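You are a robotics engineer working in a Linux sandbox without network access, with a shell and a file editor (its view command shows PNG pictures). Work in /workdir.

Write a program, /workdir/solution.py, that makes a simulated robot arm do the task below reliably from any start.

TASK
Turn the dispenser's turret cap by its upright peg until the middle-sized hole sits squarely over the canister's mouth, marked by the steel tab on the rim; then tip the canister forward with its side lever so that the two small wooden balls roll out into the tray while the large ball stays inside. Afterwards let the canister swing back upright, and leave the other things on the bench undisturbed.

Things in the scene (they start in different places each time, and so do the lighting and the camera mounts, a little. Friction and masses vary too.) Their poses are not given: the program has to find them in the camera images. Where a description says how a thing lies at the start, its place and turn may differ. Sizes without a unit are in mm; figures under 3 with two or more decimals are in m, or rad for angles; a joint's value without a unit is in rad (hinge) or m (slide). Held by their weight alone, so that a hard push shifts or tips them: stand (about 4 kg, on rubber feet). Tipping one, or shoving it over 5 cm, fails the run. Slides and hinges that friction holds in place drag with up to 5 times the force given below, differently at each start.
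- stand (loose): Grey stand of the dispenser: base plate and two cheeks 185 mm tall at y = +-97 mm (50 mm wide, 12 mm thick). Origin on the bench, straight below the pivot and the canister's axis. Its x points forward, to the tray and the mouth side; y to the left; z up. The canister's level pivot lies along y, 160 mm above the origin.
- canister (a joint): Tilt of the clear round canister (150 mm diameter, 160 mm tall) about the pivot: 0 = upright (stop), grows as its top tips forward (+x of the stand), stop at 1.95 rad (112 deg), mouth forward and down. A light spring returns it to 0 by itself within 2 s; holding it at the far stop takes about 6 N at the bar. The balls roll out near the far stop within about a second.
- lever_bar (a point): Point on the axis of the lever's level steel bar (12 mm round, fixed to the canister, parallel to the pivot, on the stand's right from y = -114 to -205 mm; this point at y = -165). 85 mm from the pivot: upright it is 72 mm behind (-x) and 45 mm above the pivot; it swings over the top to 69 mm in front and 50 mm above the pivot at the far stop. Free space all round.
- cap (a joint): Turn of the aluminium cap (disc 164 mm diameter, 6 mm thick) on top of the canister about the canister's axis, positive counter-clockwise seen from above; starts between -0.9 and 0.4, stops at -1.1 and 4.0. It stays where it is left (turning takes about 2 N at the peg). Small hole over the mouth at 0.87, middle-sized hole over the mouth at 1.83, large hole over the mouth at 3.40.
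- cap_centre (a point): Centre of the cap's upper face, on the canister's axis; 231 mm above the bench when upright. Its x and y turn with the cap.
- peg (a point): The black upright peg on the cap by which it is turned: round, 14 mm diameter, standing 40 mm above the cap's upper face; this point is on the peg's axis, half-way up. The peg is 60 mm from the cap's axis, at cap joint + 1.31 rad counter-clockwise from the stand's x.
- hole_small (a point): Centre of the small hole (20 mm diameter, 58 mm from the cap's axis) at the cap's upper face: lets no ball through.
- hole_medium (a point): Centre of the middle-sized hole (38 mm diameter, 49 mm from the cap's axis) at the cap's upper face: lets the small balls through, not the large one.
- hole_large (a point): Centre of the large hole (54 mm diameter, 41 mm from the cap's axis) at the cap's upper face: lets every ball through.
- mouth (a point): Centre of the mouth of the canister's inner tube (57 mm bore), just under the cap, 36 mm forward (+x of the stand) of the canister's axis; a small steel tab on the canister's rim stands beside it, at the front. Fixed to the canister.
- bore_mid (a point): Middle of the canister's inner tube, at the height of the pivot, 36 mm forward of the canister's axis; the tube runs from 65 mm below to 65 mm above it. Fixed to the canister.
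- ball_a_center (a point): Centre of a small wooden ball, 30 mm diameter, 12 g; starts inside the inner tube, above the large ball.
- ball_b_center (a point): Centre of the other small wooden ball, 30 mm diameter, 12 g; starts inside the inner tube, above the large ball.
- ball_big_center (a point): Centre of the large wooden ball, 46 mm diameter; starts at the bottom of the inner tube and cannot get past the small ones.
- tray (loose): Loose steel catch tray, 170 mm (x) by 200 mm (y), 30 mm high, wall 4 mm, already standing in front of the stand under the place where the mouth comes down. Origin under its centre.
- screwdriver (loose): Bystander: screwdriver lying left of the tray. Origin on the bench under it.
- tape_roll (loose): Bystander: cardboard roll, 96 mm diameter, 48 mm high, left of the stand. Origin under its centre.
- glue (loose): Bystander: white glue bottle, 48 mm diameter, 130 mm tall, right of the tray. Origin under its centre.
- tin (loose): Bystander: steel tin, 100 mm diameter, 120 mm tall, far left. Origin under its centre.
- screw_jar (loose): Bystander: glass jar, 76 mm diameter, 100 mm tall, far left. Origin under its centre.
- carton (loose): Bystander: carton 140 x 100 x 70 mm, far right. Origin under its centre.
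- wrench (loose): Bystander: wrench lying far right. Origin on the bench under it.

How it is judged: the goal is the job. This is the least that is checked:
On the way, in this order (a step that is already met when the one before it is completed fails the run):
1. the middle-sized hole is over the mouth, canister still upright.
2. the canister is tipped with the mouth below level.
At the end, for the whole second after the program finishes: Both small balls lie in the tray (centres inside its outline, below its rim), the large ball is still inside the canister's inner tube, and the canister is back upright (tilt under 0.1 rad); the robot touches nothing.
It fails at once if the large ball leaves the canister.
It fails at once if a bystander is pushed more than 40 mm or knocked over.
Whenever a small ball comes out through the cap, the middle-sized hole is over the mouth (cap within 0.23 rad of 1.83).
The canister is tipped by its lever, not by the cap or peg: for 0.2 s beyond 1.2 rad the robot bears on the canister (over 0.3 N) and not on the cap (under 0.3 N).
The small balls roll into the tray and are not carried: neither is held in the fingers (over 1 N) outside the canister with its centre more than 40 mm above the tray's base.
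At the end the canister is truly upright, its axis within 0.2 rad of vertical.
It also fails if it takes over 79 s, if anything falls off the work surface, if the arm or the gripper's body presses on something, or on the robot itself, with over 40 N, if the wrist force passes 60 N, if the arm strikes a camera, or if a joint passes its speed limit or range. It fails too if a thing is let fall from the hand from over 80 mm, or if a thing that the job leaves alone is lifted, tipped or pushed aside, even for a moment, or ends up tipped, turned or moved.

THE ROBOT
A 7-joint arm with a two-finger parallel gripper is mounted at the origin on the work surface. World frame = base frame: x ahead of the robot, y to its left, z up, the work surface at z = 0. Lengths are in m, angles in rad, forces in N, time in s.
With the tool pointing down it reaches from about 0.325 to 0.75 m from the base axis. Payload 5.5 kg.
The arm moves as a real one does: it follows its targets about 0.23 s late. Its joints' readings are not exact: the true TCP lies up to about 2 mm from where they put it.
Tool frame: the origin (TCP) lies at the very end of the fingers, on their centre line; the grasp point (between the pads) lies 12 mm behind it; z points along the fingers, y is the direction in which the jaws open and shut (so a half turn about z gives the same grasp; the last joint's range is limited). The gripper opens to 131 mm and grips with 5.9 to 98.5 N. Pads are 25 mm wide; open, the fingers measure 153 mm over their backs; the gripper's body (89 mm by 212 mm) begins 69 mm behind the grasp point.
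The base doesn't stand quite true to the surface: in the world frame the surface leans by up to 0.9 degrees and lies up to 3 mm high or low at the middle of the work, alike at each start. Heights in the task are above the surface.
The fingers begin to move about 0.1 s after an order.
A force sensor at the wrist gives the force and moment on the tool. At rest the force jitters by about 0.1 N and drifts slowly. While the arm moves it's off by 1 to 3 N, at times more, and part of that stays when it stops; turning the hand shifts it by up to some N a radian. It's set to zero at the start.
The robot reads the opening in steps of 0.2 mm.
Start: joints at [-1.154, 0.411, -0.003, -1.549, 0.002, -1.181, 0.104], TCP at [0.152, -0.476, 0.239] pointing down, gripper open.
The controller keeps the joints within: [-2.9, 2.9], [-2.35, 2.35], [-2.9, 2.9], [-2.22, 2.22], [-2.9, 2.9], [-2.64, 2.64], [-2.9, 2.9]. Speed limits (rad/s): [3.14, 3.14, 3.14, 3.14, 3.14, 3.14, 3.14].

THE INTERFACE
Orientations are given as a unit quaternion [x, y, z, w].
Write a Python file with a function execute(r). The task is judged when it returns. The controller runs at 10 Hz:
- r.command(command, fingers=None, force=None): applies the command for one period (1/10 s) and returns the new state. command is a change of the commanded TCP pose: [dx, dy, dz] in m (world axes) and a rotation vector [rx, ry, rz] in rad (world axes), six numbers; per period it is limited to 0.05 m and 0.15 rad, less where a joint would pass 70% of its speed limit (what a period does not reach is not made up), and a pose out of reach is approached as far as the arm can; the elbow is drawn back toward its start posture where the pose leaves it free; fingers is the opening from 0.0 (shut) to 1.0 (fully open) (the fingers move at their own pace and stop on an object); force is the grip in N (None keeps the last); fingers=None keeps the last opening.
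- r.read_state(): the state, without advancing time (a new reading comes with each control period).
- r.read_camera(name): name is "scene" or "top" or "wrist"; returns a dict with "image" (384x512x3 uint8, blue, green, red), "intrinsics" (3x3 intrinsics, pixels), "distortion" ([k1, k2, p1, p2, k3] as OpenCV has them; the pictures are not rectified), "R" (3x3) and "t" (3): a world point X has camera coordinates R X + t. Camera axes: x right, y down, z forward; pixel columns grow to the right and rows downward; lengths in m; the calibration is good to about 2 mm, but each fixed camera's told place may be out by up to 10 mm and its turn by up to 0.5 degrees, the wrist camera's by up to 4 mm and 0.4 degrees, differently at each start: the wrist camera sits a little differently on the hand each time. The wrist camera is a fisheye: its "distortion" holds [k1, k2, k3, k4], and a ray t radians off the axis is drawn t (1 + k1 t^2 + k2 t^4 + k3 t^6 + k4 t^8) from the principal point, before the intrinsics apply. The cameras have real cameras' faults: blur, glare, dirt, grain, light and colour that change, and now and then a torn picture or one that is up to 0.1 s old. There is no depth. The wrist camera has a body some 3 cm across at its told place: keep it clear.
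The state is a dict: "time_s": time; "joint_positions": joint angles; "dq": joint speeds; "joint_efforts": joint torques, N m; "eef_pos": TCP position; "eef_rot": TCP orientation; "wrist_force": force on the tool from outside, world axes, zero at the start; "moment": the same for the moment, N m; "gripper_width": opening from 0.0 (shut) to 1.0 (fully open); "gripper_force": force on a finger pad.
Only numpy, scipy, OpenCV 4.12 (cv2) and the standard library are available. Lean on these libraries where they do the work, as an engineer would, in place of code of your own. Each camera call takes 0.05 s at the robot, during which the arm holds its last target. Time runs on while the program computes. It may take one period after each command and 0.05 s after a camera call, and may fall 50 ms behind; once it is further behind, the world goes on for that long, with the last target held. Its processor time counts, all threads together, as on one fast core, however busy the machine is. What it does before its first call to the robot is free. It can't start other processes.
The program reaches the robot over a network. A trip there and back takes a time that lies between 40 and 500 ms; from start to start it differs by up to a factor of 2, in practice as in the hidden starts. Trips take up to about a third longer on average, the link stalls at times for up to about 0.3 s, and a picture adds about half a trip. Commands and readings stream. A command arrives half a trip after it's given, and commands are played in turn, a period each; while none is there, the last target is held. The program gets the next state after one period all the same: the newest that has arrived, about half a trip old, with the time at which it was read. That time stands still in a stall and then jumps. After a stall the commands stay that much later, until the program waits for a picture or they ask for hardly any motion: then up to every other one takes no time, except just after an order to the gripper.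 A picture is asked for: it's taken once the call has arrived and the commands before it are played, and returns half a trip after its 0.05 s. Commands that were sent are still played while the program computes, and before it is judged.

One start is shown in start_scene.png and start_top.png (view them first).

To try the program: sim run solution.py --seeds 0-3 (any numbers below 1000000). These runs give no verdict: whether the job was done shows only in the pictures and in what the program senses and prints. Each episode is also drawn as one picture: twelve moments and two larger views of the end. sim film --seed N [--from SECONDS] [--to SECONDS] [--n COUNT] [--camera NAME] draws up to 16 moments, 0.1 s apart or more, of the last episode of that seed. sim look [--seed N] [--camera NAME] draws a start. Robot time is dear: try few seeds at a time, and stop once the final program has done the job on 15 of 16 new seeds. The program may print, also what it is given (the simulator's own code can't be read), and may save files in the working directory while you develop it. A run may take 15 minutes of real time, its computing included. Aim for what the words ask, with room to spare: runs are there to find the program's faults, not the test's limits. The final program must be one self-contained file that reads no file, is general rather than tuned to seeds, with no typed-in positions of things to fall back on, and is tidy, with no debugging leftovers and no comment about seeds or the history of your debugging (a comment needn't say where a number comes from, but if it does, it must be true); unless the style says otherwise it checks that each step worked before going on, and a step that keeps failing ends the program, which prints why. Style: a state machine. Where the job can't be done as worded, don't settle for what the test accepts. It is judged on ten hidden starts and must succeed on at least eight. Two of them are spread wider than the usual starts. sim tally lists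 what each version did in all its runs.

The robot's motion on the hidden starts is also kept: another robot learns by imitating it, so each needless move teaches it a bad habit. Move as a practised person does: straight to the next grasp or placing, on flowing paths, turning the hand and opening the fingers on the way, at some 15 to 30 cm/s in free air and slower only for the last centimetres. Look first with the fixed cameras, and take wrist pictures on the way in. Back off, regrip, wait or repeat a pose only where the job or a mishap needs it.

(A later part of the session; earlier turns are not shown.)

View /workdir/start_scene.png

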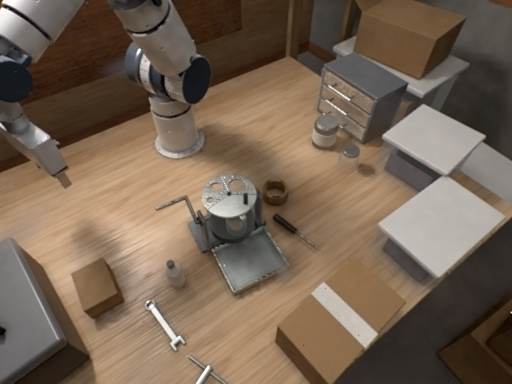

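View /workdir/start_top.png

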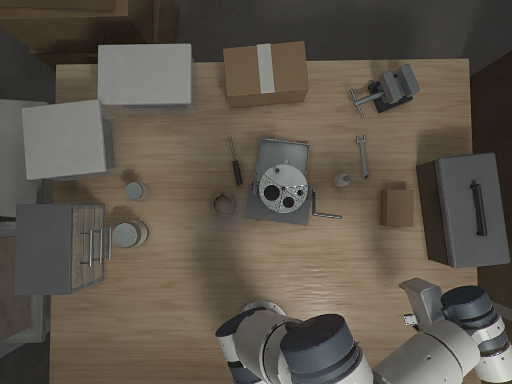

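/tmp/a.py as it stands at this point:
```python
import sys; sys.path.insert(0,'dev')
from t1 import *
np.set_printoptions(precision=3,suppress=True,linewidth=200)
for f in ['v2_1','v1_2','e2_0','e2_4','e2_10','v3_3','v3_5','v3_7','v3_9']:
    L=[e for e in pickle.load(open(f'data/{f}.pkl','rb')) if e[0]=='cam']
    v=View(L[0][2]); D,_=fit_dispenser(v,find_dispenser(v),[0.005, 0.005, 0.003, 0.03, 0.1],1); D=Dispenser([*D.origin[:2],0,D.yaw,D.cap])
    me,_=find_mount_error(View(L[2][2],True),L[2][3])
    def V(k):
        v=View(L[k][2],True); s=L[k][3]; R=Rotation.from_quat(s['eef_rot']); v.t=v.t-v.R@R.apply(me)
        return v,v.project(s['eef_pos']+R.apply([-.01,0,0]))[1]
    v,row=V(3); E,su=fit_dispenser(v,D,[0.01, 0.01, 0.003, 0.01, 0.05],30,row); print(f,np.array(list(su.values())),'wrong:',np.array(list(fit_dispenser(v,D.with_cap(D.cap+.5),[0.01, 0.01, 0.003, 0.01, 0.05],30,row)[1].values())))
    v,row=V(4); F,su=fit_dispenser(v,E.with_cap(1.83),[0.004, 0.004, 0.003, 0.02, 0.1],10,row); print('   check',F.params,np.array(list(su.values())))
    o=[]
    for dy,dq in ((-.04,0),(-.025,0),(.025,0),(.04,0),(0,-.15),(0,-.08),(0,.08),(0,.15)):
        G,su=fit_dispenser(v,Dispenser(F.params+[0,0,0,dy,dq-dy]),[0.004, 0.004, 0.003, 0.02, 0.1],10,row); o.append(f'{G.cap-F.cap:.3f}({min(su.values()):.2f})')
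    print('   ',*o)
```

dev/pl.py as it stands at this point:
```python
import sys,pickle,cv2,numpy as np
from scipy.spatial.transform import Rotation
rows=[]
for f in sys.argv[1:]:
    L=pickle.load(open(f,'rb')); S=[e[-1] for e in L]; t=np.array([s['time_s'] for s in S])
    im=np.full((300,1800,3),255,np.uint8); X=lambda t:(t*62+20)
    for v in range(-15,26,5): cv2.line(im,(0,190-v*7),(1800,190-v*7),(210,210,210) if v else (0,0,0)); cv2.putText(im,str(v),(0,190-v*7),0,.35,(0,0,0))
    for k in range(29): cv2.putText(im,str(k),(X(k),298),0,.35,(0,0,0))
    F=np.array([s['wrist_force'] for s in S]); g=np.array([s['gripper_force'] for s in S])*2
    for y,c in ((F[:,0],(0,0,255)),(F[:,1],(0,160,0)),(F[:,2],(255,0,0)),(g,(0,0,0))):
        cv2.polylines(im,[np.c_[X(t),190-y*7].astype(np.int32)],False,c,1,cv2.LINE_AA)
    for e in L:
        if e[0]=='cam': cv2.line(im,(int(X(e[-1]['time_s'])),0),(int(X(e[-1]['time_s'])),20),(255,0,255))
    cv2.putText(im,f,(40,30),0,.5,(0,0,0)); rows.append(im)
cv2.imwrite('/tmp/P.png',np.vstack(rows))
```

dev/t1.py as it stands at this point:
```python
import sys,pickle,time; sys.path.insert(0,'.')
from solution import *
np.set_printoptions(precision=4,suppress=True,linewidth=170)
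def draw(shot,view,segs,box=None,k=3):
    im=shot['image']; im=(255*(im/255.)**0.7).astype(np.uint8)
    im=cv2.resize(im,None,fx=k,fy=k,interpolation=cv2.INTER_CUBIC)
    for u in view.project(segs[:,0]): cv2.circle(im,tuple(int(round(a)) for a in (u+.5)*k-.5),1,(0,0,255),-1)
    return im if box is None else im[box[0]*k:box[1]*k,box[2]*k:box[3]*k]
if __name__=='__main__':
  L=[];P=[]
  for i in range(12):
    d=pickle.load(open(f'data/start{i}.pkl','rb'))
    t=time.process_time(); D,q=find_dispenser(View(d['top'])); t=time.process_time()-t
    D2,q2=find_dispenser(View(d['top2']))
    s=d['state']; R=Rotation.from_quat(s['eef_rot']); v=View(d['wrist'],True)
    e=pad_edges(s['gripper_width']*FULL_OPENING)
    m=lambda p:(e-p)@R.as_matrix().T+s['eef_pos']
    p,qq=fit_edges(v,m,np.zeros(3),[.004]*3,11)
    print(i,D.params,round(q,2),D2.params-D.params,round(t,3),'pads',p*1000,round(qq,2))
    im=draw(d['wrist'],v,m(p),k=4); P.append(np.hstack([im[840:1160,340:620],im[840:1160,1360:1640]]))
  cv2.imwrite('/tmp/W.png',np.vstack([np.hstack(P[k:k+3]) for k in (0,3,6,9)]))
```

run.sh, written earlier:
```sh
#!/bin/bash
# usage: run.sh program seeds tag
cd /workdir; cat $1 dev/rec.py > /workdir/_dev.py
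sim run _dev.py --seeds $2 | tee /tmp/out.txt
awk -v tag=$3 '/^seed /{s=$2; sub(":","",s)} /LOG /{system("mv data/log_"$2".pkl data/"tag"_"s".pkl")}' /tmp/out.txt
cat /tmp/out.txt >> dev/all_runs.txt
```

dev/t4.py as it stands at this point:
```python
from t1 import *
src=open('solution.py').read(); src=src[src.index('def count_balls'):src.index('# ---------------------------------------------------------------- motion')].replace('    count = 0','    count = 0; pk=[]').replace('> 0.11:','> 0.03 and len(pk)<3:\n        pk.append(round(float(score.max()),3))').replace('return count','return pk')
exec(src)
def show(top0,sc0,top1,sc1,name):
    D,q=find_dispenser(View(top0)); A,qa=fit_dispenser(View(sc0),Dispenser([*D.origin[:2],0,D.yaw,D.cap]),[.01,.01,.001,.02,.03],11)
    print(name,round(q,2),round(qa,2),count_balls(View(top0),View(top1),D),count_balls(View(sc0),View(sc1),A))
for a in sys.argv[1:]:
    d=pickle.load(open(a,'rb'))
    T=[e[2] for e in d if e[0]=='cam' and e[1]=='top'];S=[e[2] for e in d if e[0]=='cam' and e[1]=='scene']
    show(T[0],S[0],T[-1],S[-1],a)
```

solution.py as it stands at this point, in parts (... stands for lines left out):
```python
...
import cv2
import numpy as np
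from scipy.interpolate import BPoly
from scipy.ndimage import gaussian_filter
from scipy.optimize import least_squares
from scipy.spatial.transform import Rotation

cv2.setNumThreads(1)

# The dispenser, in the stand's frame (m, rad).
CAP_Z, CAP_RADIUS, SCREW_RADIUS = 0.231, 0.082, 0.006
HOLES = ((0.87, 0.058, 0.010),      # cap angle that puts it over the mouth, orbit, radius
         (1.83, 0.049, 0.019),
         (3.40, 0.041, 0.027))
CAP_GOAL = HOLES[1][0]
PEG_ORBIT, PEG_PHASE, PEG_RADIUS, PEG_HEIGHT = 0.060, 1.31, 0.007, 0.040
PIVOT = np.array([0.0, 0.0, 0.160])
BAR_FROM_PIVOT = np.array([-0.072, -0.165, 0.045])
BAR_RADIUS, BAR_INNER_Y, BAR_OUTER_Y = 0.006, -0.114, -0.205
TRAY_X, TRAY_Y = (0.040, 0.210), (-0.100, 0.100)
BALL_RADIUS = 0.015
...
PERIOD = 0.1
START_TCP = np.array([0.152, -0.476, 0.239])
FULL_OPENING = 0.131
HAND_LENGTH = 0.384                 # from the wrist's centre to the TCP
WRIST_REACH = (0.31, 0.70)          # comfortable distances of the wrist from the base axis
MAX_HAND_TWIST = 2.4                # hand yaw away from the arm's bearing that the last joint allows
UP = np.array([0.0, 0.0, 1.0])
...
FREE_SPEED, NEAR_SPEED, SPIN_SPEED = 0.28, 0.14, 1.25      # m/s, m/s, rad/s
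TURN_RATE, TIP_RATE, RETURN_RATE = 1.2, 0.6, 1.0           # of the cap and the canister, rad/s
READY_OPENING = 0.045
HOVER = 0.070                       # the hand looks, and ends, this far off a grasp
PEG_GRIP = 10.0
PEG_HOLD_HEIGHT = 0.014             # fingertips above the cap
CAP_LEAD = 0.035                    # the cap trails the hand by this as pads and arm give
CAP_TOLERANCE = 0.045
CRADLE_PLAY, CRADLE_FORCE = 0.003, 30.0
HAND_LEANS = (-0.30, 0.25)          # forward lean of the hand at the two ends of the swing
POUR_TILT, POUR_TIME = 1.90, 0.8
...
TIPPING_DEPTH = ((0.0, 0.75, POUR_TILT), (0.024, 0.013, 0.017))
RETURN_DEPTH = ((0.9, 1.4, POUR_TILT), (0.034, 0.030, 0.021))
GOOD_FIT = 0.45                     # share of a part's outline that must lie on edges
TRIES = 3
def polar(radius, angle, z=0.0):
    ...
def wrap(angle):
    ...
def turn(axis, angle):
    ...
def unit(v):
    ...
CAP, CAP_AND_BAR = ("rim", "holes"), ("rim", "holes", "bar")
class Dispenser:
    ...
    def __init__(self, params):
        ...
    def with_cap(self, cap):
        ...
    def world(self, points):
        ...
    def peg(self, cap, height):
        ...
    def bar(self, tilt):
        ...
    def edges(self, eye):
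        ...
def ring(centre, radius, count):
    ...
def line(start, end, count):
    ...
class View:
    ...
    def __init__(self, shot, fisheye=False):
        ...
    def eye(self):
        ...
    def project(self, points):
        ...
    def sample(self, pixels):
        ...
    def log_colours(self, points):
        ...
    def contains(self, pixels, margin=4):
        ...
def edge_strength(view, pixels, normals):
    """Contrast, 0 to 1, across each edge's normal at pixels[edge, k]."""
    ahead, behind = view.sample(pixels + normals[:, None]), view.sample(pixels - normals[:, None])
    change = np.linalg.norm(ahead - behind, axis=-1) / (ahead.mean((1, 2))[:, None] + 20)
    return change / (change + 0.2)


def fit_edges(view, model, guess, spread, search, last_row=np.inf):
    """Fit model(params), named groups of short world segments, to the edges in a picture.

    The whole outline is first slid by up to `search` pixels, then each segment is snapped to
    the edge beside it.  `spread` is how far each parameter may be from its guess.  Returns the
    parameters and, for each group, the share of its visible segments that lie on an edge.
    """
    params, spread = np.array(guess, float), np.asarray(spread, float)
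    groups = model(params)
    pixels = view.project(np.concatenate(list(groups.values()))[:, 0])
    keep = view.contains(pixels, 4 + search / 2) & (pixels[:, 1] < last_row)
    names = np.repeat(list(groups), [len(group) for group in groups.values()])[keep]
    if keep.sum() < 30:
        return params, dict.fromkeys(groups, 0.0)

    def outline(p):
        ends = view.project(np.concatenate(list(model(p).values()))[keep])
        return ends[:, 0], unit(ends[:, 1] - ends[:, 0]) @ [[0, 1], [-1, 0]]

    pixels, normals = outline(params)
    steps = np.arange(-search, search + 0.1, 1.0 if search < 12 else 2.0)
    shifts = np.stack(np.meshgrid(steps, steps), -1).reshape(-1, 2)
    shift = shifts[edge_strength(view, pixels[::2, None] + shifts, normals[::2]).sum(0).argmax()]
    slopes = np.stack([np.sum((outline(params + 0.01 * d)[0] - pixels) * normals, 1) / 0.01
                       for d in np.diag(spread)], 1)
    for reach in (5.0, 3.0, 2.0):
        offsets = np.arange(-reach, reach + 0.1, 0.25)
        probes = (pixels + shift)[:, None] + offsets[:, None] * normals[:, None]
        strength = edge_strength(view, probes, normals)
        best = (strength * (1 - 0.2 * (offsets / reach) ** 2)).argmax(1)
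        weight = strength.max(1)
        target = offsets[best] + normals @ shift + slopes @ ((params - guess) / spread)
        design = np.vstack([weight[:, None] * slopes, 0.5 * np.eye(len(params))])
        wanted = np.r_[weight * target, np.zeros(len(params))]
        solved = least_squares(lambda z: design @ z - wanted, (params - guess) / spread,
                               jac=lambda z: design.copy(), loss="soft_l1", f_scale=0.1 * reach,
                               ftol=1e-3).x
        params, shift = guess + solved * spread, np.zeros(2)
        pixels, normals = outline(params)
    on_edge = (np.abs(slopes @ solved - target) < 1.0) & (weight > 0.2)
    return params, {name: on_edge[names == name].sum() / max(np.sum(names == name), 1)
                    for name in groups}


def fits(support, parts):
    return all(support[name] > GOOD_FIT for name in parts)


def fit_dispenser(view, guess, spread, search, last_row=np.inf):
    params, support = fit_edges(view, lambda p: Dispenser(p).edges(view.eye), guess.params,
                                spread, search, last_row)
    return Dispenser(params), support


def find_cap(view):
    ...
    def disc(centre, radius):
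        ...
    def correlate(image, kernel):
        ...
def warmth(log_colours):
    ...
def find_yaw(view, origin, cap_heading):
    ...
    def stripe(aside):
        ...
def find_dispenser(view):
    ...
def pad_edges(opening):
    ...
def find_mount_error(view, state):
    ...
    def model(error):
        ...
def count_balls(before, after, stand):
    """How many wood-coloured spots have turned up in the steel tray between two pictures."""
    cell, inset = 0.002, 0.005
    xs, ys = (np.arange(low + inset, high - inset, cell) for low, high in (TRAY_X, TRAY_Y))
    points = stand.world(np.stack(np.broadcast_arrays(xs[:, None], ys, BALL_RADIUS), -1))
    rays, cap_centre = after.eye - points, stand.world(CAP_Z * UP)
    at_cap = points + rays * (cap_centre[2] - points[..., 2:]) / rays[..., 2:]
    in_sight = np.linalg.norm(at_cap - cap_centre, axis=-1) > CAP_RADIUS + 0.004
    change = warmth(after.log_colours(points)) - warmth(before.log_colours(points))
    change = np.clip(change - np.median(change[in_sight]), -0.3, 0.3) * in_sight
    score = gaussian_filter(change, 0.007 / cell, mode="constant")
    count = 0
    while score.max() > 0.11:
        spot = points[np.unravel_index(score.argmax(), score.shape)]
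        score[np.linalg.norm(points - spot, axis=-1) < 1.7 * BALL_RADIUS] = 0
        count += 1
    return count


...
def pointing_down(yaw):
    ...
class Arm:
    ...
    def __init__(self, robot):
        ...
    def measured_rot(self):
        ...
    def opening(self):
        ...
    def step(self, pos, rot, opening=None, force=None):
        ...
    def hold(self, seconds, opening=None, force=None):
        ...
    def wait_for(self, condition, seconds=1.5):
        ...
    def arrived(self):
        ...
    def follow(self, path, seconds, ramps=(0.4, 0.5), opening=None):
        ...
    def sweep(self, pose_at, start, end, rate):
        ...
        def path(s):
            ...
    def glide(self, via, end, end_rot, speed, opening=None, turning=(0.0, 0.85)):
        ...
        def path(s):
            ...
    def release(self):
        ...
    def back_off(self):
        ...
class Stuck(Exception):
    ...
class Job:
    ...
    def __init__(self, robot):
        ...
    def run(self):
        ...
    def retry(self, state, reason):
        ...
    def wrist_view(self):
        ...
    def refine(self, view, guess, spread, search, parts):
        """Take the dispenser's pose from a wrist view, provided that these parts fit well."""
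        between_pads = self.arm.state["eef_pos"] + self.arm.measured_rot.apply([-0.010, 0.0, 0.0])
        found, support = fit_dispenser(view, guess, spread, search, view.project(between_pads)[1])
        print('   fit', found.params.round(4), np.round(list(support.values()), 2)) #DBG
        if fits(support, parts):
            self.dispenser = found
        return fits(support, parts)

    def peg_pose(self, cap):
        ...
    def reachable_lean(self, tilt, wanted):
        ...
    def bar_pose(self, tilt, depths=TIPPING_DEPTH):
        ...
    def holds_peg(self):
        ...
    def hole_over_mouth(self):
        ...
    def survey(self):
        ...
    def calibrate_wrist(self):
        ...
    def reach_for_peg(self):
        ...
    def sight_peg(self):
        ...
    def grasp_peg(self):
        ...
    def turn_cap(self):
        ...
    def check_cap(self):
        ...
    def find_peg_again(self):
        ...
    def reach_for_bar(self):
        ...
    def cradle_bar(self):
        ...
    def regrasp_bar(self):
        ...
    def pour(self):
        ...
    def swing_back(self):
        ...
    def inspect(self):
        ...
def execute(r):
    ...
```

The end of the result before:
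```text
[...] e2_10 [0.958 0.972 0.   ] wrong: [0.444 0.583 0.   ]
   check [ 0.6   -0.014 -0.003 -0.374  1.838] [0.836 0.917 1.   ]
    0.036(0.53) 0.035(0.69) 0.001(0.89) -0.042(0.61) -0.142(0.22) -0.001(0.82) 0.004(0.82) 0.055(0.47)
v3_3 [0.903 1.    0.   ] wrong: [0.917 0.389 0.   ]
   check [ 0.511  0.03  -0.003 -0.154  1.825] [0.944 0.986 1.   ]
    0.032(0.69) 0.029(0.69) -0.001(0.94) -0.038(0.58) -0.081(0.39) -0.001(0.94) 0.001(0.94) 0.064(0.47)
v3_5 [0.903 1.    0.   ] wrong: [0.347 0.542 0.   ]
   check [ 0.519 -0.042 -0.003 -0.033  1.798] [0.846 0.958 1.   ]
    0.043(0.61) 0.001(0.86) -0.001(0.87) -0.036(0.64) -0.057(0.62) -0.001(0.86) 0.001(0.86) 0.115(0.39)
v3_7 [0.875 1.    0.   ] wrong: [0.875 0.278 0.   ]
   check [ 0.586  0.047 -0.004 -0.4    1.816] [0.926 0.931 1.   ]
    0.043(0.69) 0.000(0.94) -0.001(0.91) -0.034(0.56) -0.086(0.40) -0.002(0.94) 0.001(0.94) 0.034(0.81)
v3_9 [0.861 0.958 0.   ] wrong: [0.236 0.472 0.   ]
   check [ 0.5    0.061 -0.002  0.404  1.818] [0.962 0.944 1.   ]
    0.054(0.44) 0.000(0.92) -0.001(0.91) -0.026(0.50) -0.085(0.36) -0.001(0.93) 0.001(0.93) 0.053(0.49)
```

```bash
cd /workdir; python3 - <<'E'
s=open('solution.py').read()
def rep(a,b):
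    global s
    assert a in s,a
    s=s.replace(a,b)
rep('''    for reach in (5.0, 3.0, 2.0):
''','''    for reach in (r for r in (14.0, 10.0, 7.0, 5.0, 3.0, 2.0) if r <= snap):
''')
rep('def fit_edges(view, model, guess, spread, search, last_row=np.inf):','def fit_edges(view, model, guess, spread, search, snap=5, last_row=np.inf):')
rep('def fit_dispenser(view, guess, spread, search, last_row=np.inf):','def fit_dispenser(view, guess, spread, search, snap=5, last_row=np.inf):')
rep('spread, search, last_row)','spread, search, snap, last_row)')
rep('''        between_pads = self.arm.state["eef_pos"] + self.arm.measured_rot.apply([-0.010, 0.0, 0.0])
        found, support = fit_dispenser(view, guess, spread, search, view.project(between_pads)[1])''','''        between_pads = self.arm.state["eef_pos"] + self.arm.measured_rot.apply([-0.010, 0.0, 0.0])
        gripper_row = view.project(between_pads)[1]
        found, support = fit_dispenser(view, guess, spread, search, 14, gripper_row)''')
rep('''    The whole outline is first slid by up to `search` pixels, then each segment is snapped to
    the edge beside it.  `spread` is how far each parameter may be from its guess.  Returns the
    parameters and, for each group, the share of its visible segments that lie on an edge.
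''','''    The whole outline is first slid by up to `search` pixels, then each segment is drawn to the
    edge within `snap` pixels of it, in narrowing steps.  `spread` is how far each parameter may
    be from its guess; the picture is not used below `last_row`.  Returns the parameters and, for
    each group, the share of its visible segments that lie on an edge.
''')
open('solution.py','w').write(s)
E
sed -i 's/,row)/,14,row)/g; s/(0,.15))/(0,.15),(-.06,0),(.06,0),(0,-.25))/' /tmp/a.py; python3 /tmp/a.py
```

```text
v2_1 [0.847 1.    0.   ] wrong: [0.833 0.25  0.   ]
   check [ 0.476  0.079 -0.003  0.154  1.816] [0.891 0.889 1.   ]
    0.000(0.89) 0.000(0.89) 0.000(0.89) -0.000(0.88) 0.001(0.89) 0.001(0.92) 0.000(0.90) -0.001(0.89) 0.000(0.90) -0.069(0.44) -0.206(0.22)
v1_2 [0.903 1.    0.   ] wrong: [0.306 0.528 0.   ]
   check [ 0.531  0.001 -0.002 -0.116  1.744] [0.911 0.958 1.   ]
    -0.000(0.95) 0.000(0.91) -0.000(0.91) -0.000(0.91) 0.001(0.91) 0.000(0.91) -0.000(0.91) -0.000(0.93) 0.078(0.53) -0.000(0.91) 0.001(0.91)
e2_0 [0.792 0.778 0.   ] wrong: [0.153 0.347 0.   ]
   check [ 0.568  0.049 -0.003  0.328  1.793] [0.648 0.708 0.972]
    -0.000(0.65) 0.000(0.68) 0.001(0.65) 0.000(0.65) 0.001(0.69) 0.001(0.63) -0.003(0.70) -0.004(0.72) -0.000(0.63) 0.001(0.61) 0.005(0.60)
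e2_4 [0.931 0.958 0.   ] wrong: [0.931 0.153 0.   ]
   check [ 0.557  0.121 -0.004  0.277  1.834] [0.907 0.958 0.944]
    -0.000(0.92) -0.000(0.90) -0.000(0.93) -0.000(0.92) 0.000(0.92) 0.000(0.91) -0.000(0.94) -0.000(0.92) -0.001(0.91) -0.000(0.92) 0.001(0.92)
e2_10 [0.944 0.972 0.   ] wrong: [0.389 0.653 0.   ]
   check [ 0.6   -0.014 -0.003 -0.374  1.839] [0.873 0.958 1.   ]
    -0.000(0.85) -0.000(0.85) -0.000(0.85) 0.000(0.87) 0.001(0.87) 0.001(0.87) -0.001(0.87) -0.002(0.85) -0.001(0.85) 0.001(0.84) 0.002(0.87)
v3_3 [0.931 1.    0.   ] wrong: [0.944 0.417 0.   ]
   check [ 0.511  0.03  -0.003 -0.154  1.824] [0.926 0.972 1.   ]
    0.000(0.92) 0.000(0.94) -0.000(0.94) 0.000(0.94) 0.001(0.94) 0.000(0.94) -0.001(0.91) -0.001(0.94) 0.001(0.92) -0.000(0.94) 0.000(0.94)
v3_5 [0.931 1.    0.   ] wrong: [0.319 0.542 0.   ]
   check [ 0.519 -0.042 -0.003 -0.033  1.797] [0.846 0.958 1.   ]
    -0.000(0.88) 0.000(0.86) 0.000(0.85) 0.000(0.85) 0.000(0.88) 0.001(0.86) -0.000(0.88) -0.001(0.86) 0.084(0.50) 0.000(0.86) 0.001(0.86)
v3_7 [0.875 1.    0.   ] wrong: [0.875 0.306 0.   ]
   check [ 0.586  0.047 -0.004 -0.4    1.816] [0.926 0.931 1.   ]
    -0.000(0.93) -0.000(0.94) -0.000(0.93) 0.000(0.92) 0.001(0.93) 0.000(0.93) -0.000(0.93) -0.001(0.93) -0.000(0.94) -0.077(0.47) 0.001(0.94)
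v3_9 [0.875 0.972 0.   ] wrong: [0.361 0.514 0.   ]
   check [ 0.5    0.061 -0.002  0.404  1.817] [0.962 0.931 1.   ]
    -0.000(0.94) -0.000(0.92) -0.000(0.91) 0.000(0.93) 0.000(0.94) 0.000(0.93) 0.000(0.93) -0.000(0.93) 0.080(0.33) 0.000(0.92) 0.001(0.93)
```

```bash
cd /workdir; python3 - <<'E'
s=open('solution.py').read()
i=s.index('    rays, cap_centre = after.eye'); j=s.index('    change = warmth(after')
s=s[:i]+'''    rays, in_sight = after.eye - points, True
    for centre in stand.world(np.outer(np.linspace(CANISTER_BOTTOM_Z, CAP_Z, 4), UP)):
        passing = points + rays * (centre[2] - points[..., 2:]) / rays[..., 2:]
        in_sight &= np.linalg.norm(passing - centre, axis=-1) > CAP_RADIUS + 0.004
'''+s[j:]
s=s.replace('CAP_Z, CAP_RADIUS, SCREW_RADIUS = 0.231, 0.082, 0.006\n','CAP_Z, CAP_RADIUS, SCREW_RADIUS = 0.231, 0.082, 0.006\nCANISTER_BOTTOM_Z = 0.070\n')
open('solution.py','w').write(s)
t=open('dev/t4.py').read().replace('D,q=find_dispenser(View(top0));','D,q=fit_dispenser(View(top0),find_dispenser(View(top0)),[0.005, 0.005, 0.003, 0.03, 0.1],1);').replace('round(q,2),round(qa,2),','')
open('dev/t4.py','w').write(t)
E
python3 dev/t4.py data/v2_1.pkl data/e2_*.pkl data/v1_*.pkl data/v3*.pkl
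dev/run.sh solution.py 120,130,135,155,152,136 v4 | grep -v '^    [a-z_]* [0-9]';  python3 dev/pl.py data/v4_*.pkl
cat > dev/cl.py <<'E'
from t1 import *
for f in sys.argv[1:]:
    A=pickle.load(open(f,'rb')); ci=[k for k,e in enumerate(A) if e[0]=='cam']; L=[A[k] for k in ci]
    v=View(L[0][2]); D,_=fit_dispenser(v,find_dispenser(v),[0.005, 0.005, 0.003, 0.03, 0.1],1); D=Dispenser([*D.origin[:2],0,D.yaw,D.cap])
    me,_=find_mount_error(View(L[2][2],True),L[2][3])
    def V(k):
        v=View(L[k][2],True); s=L[k][3]; R=Rotation.from_quat(s['eef_rot']); v.t=v.t-v.R@R.apply(me)
        return v,v.project(s['eef_pos']+R.apply([-.01,0,0]))[1]
    v,row=V(3); E,_=fit_dispenser(v,D,[0.01, 0.01, 0.003, 0.01, 0.05],30,14,row)
    v,row=V(4); F,_=fit_dispenser(v,E.with_cap(1.83),[0.004, 0.004, 0.003, 0.02, 0.1],10,14,row)
    def pts(a,b):
        S=[e[-1] for e in A[a:b]]; o=[]
        for s0,s1 in zip(S,S[1:]):
          for u in (0,.33,.66):
            p=s0['eef_pos']*(1-u)+u*s1['eef_pos']; w=s0['gripper_width']*.131/2
            if w<.02: continue
            g=np.array([[x,sg*(w+y),z] for x in (-.0125,0,.0125) for sg in (1,-1) for y in (0,.011) for z in np.arange(0,-.06,-.005)])
            o.append(F.rot.inv().apply(Rotation.from_quat(s0['eef_rot']).apply(g)+p-F.origin))
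        return np.concatenate(o)
    def cyl(P,c,r,z): return np.hypot(np.maximum(np.linalg.norm(P[:,:2]-c,axis=1)-r,0),np.maximum(P[:,2]-z,0)).min()*1000
    def seg(P,a,b):
        a,b=np.array(a),np.array(b); t=np.clip((P-a)@(b-a)/((b-a)@(b-a)),0,1); return (np.linalg.norm(P-a-t[:,None]*(b-a),axis=1).min()-.006)*1000
    P=pts(3,ci[4]); a=cyl(P,polar(.06,E.cap+E.yaw-F.yaw+1.31)[:2],.007,.271),cyl(P,0,.082,.231),seg(P,[-.072,-.114,.205],[-.072,-.205,.205])
    P=pts(ci[4],ci[4]+32); b=cyl(P,[-.06,0],.007,.271),cyl(P,0,.082,.231),seg(P,[-.072,-.114,.205],[-.072,-.205,.205]),seg(P,[-.072,-.114,.205],[0,-.114,.16])
    Q=np.array([e[-1]['joint_positions'] for e in A])
    print(f,'in: peg,cap,bar',np.round(a),'over: peg,cap,bar,arm',np.round(b),'qmax',np.abs(Q).max(0).round(2),'q4min',np.abs(Q[:,3]).min().round(2))
E
python3 dev/cl.py data/v4_*.pkl
```

View /tmp/P.png

```text
data/v2_1.pkl [0.271, 0.253, 0.033] [0.194, 0.177, 0.05]
data/e2_0.pkl [0.277, 0.245, 0.037] [0.125, 0.083]
data/e2_10.pkl [0.282, 0.275, 0.051] [0.265, 0.264, 0.045]
data/e2_4.pkl [0.269, 0.254] [0.278, 0.269, 0.113]
data/v1_1.pkl [0.092] [0.053]
data/v1_2.pkl [] []
data/v3_3.pkl [0.274, 0.269, 0.049] [0.283, 0.28, 0.171]
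data/v3_5.pkl [0.267, 0.243] [0.266, 0.244, 0.06]
data/v3_7.pkl [0.267, 0.262] [0.28, 0.277, 0.069]
data/v3_9.pkl [0.274, 0.259, 0.039] [0.262, 0.24, 0.093]
seed 120: ran (19.32 s, 0.12 s of it while the program computed)
  peaks (forces smoothed over 0.04 s; joint_speed as a share of its limit): {'wrist_N': 22.65, 'joint_speed': 0.54}
  printed:
       top [ 0.5625 -0.1162 -0.0118  0.3667  0.2529] [0.99 0.99 1.  ]
       mount [-1.4  1.1  0.6] 1.0
       fit [ 0.5605 -0.1051 -0.0016  0.367   0.2717] [0.62 0.47 0.  ]
       fit [ 0.5602 -0.1048 -0.0027  0.3722  1.8154] [0.52 0.82 0.89]
       end top [-0.2  0.2 -0. ] 0.007 1.834 [1.   0.99 0.72] 2
       end scene [-0.1  0.2 -0. ] -0.003 1.813 [0.9  1.   0.86] 2
    Done: two balls in the tray, canister upright.
    LOG 2cc5e0
seed 130: ran (20.85 s, 0.16 s of it while the program computed)
  peaks (forces smoothed over 0.04 s; joint_speed as a share of its limit): {'wrist_N': 20.22, 'joint_speed': 0.63}
  printed:
       top [ 0.4874 -0.1264 -0.0105 -0.3597 -0.6471] [0.92 1.   1.  ]
       mount [ 1.4 -4.6 -0.2] 1.0
       fit [ 0.4877 -0.1258 -0.0026 -0.3601 -0.6409] [0.88 0.99 0.  ]
       fit [ 4.8750e-01 -1.2530e-01 -1.7000e-03 -3.5300e-01  1.8327e+00] [0.83 0.93 1.  ]
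       end top [ 0.3  0.1 -0. ] 0.0 1.842 [0.94 1.   0.64] 2
       end scene [0.2 2.4 0. ] -0.002 1.882 [0.96 0.86 1.  ] 2
    Done: two balls in the tray, canister upright.
    LOG e043eb
seed 135: ran (20.07 s, 0.16 s of it while the program computed)
  peaks (forces smoothed over 0.04 s; joint_speed as a share of its limit): {'wrist_N': 21.88, 'joint_speed': 0.57}
  printed:
       top [ 0.4915  0.0568 -0.0122  0.7176 -0.0274] [1.   1.   0.92]
       mount [ 0.5  0.4 -3.5] 1.0
       fit [ 0.4987  0.0633 -0.0033  0.7172 -0.0285] [0.97 0.99 0.  ]
       fit [ 0.4978  0.0625 -0.0032  0.7242  1.7977] [0.93 0.96 1.  ]
       end top [ 0.2  0.2 -0. ] 0.062 1.763 [1.   1.   0.56] 2
       end scene [-0.3  0.2 -0. ] -0.006 1.834 [0.92 1.   0.67] 2
    Done: two balls in the tray, canister upright.
    LOG 2685c0
seed 155: ran (20.4 s, 0.17 s of it while the program computed)
  peaks (forces smoothed over 0.04 s; joint_speed as a share of its limit): {'wrist_N': 20.24, 'joint_speed': 0.6}
  printed:
       top [ 0.4355  0.2278 -0.0153  0.3357 -0.215 ] [0.97 1.   0.94]
       mount [ 1.  -0.7 -2.4] 1.0
       fit [ 0.4322  0.2259 -0.0053  0.3355 -0.2024] [0.94 1.   0.  ]
       fit [ 0.4312  0.2251 -0.005   0.3156  1.8569] [0.88 1.   0.47]
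       end top [ 0.5  0.2 -0. ] 0.105 1.731 [0.99 1.   0.19] 2
       end scene [-0.6 -0.5 -0. ] -0.01 1.828 [0.83 0.97 0.86] 3
    Done: two balls in the tray, canister upright.
    LOG 71880b
seed 152: ran (19.88 s)
  peaks (forces smoothed over 0.04 s; joint_speed as a share of its limit): {'wrist_N': 22.23, 'joint_speed': 0.52}
  printed:
       top [ 0.5587 -0.0935 -0.0251 -0.4554 -0.3457] [0.86 1.   0.86]
       mount [-1.9 -2.2  2.9] 1.0
       fit [ 0.571  -0.0928 -0.0034 -0.456  -0.341 ] [0.79 1.   0.  ]
       fit [ 0.5713 -0.0935 -0.0021 -0.4284  1.7908] [0.88 0.99 1.  ]
       end top [ 0.4 -0.4 -0. ] -0.005 1.852 [0.85 0.97 0.58] 2
       end scene [0.2 0.4 0. ] 0.006 1.81 [0.94 0.96 0.92] 2
    Done: two balls in the tray, canister upright.
    LOG e22887
seed 136: ran (20.33 s, 0.14 s of it while the program computed)
  peaks (forces smoothed over 0.04 s; joint_speed as a share of its limit): {'wrist_N': 18.99, 'joint_speed': 0.59}
  printed:
       top [ 0.5236  0.1824 -0.0093  0.5572  0.2992] [1.   1.   0.67]
       mount [-1.8  2.4 -1. ] 1.0
       fit [ 0.5165  0.174  -0.0036  0.5571  0.3015] [0.97 0.94 0.  ]
       fit [ 0.5155  0.1738 -0.0039  0.5427  1.8562] [0.92 0.96 1.  ]
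       end top [-0.1  0.  -0. ] -0.005 1.872 [1.   1.   0.25] 2
       end scene [ 0.2  0.1 -0. ] 0.006 1.876 [0.86 1.   0.94] 2
    Done: two balls in the tray, canister upright.
    LOG 8f76ca
seed 120 drawn, picture: /workdir/pics/film_31_120.png
seed 130 drawn, picture: /workdir/pics/film_31_130.png
seed 135 drawn, picture: /workdir/pics/film_31_135.png
seed 136 drawn, picture: /workdir/pics/film_31_136.png
seed 152 drawn, picture: /workdir/pics/film_31_152.png
seed 155 drawn, picture: /workdir/pics/film_31_155.png
6 run
data/v4_120.pkl in: peg,cap,bar [ 15.  18. 150.] over: peg,cap,bar,arm [12. 14. 13. 33.] qmax [1.15 0.84 0.32 1.62 0.2  1.43 2.53] q4min 0.89
data/v4_130.pkl in: peg,cap,bar [ 14.  14. 101.] over: peg,cap,bar,arm [12. 12. 10. 32.] qmax [1.15 0.79 0.2  2.06 0.17 1.58 2.59] q4min 1.04
data/v4_135.pkl in: peg,cap,bar [ 14.  16. 159.] over: peg,cap,bar,arm [13. 13. 13. 32.] qmax [1.15 0.85 0.36 1.82 0.27 1.54 2.68] q4min 0.9
data/v4_136.pkl in: peg,cap,bar [ 14.  16. 144.] over: peg,cap,bar,arm [11. 14. 12. 33.] qmax [1.15 0.85 0.45 1.88 0.23 1.52 2.27] q4min 0.9
data/v4_152.pkl in: peg,cap,bar [ 14.  16. 110.] over: peg,cap,bar,arm [13. 12. 10. 33.] qmax [1.15 0.84 0.32 2.03 0.18 1.6  2.62] q4min 0.92
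data/v4_155.pkl in: peg,cap,bar [ 14.  17. 123.] over: peg,cap,bar,arm [12. 13. 10. 32.] qmax [1.15 0.74 0.5  2.12 0.14 1.51 2.52] q4min 1.15
```

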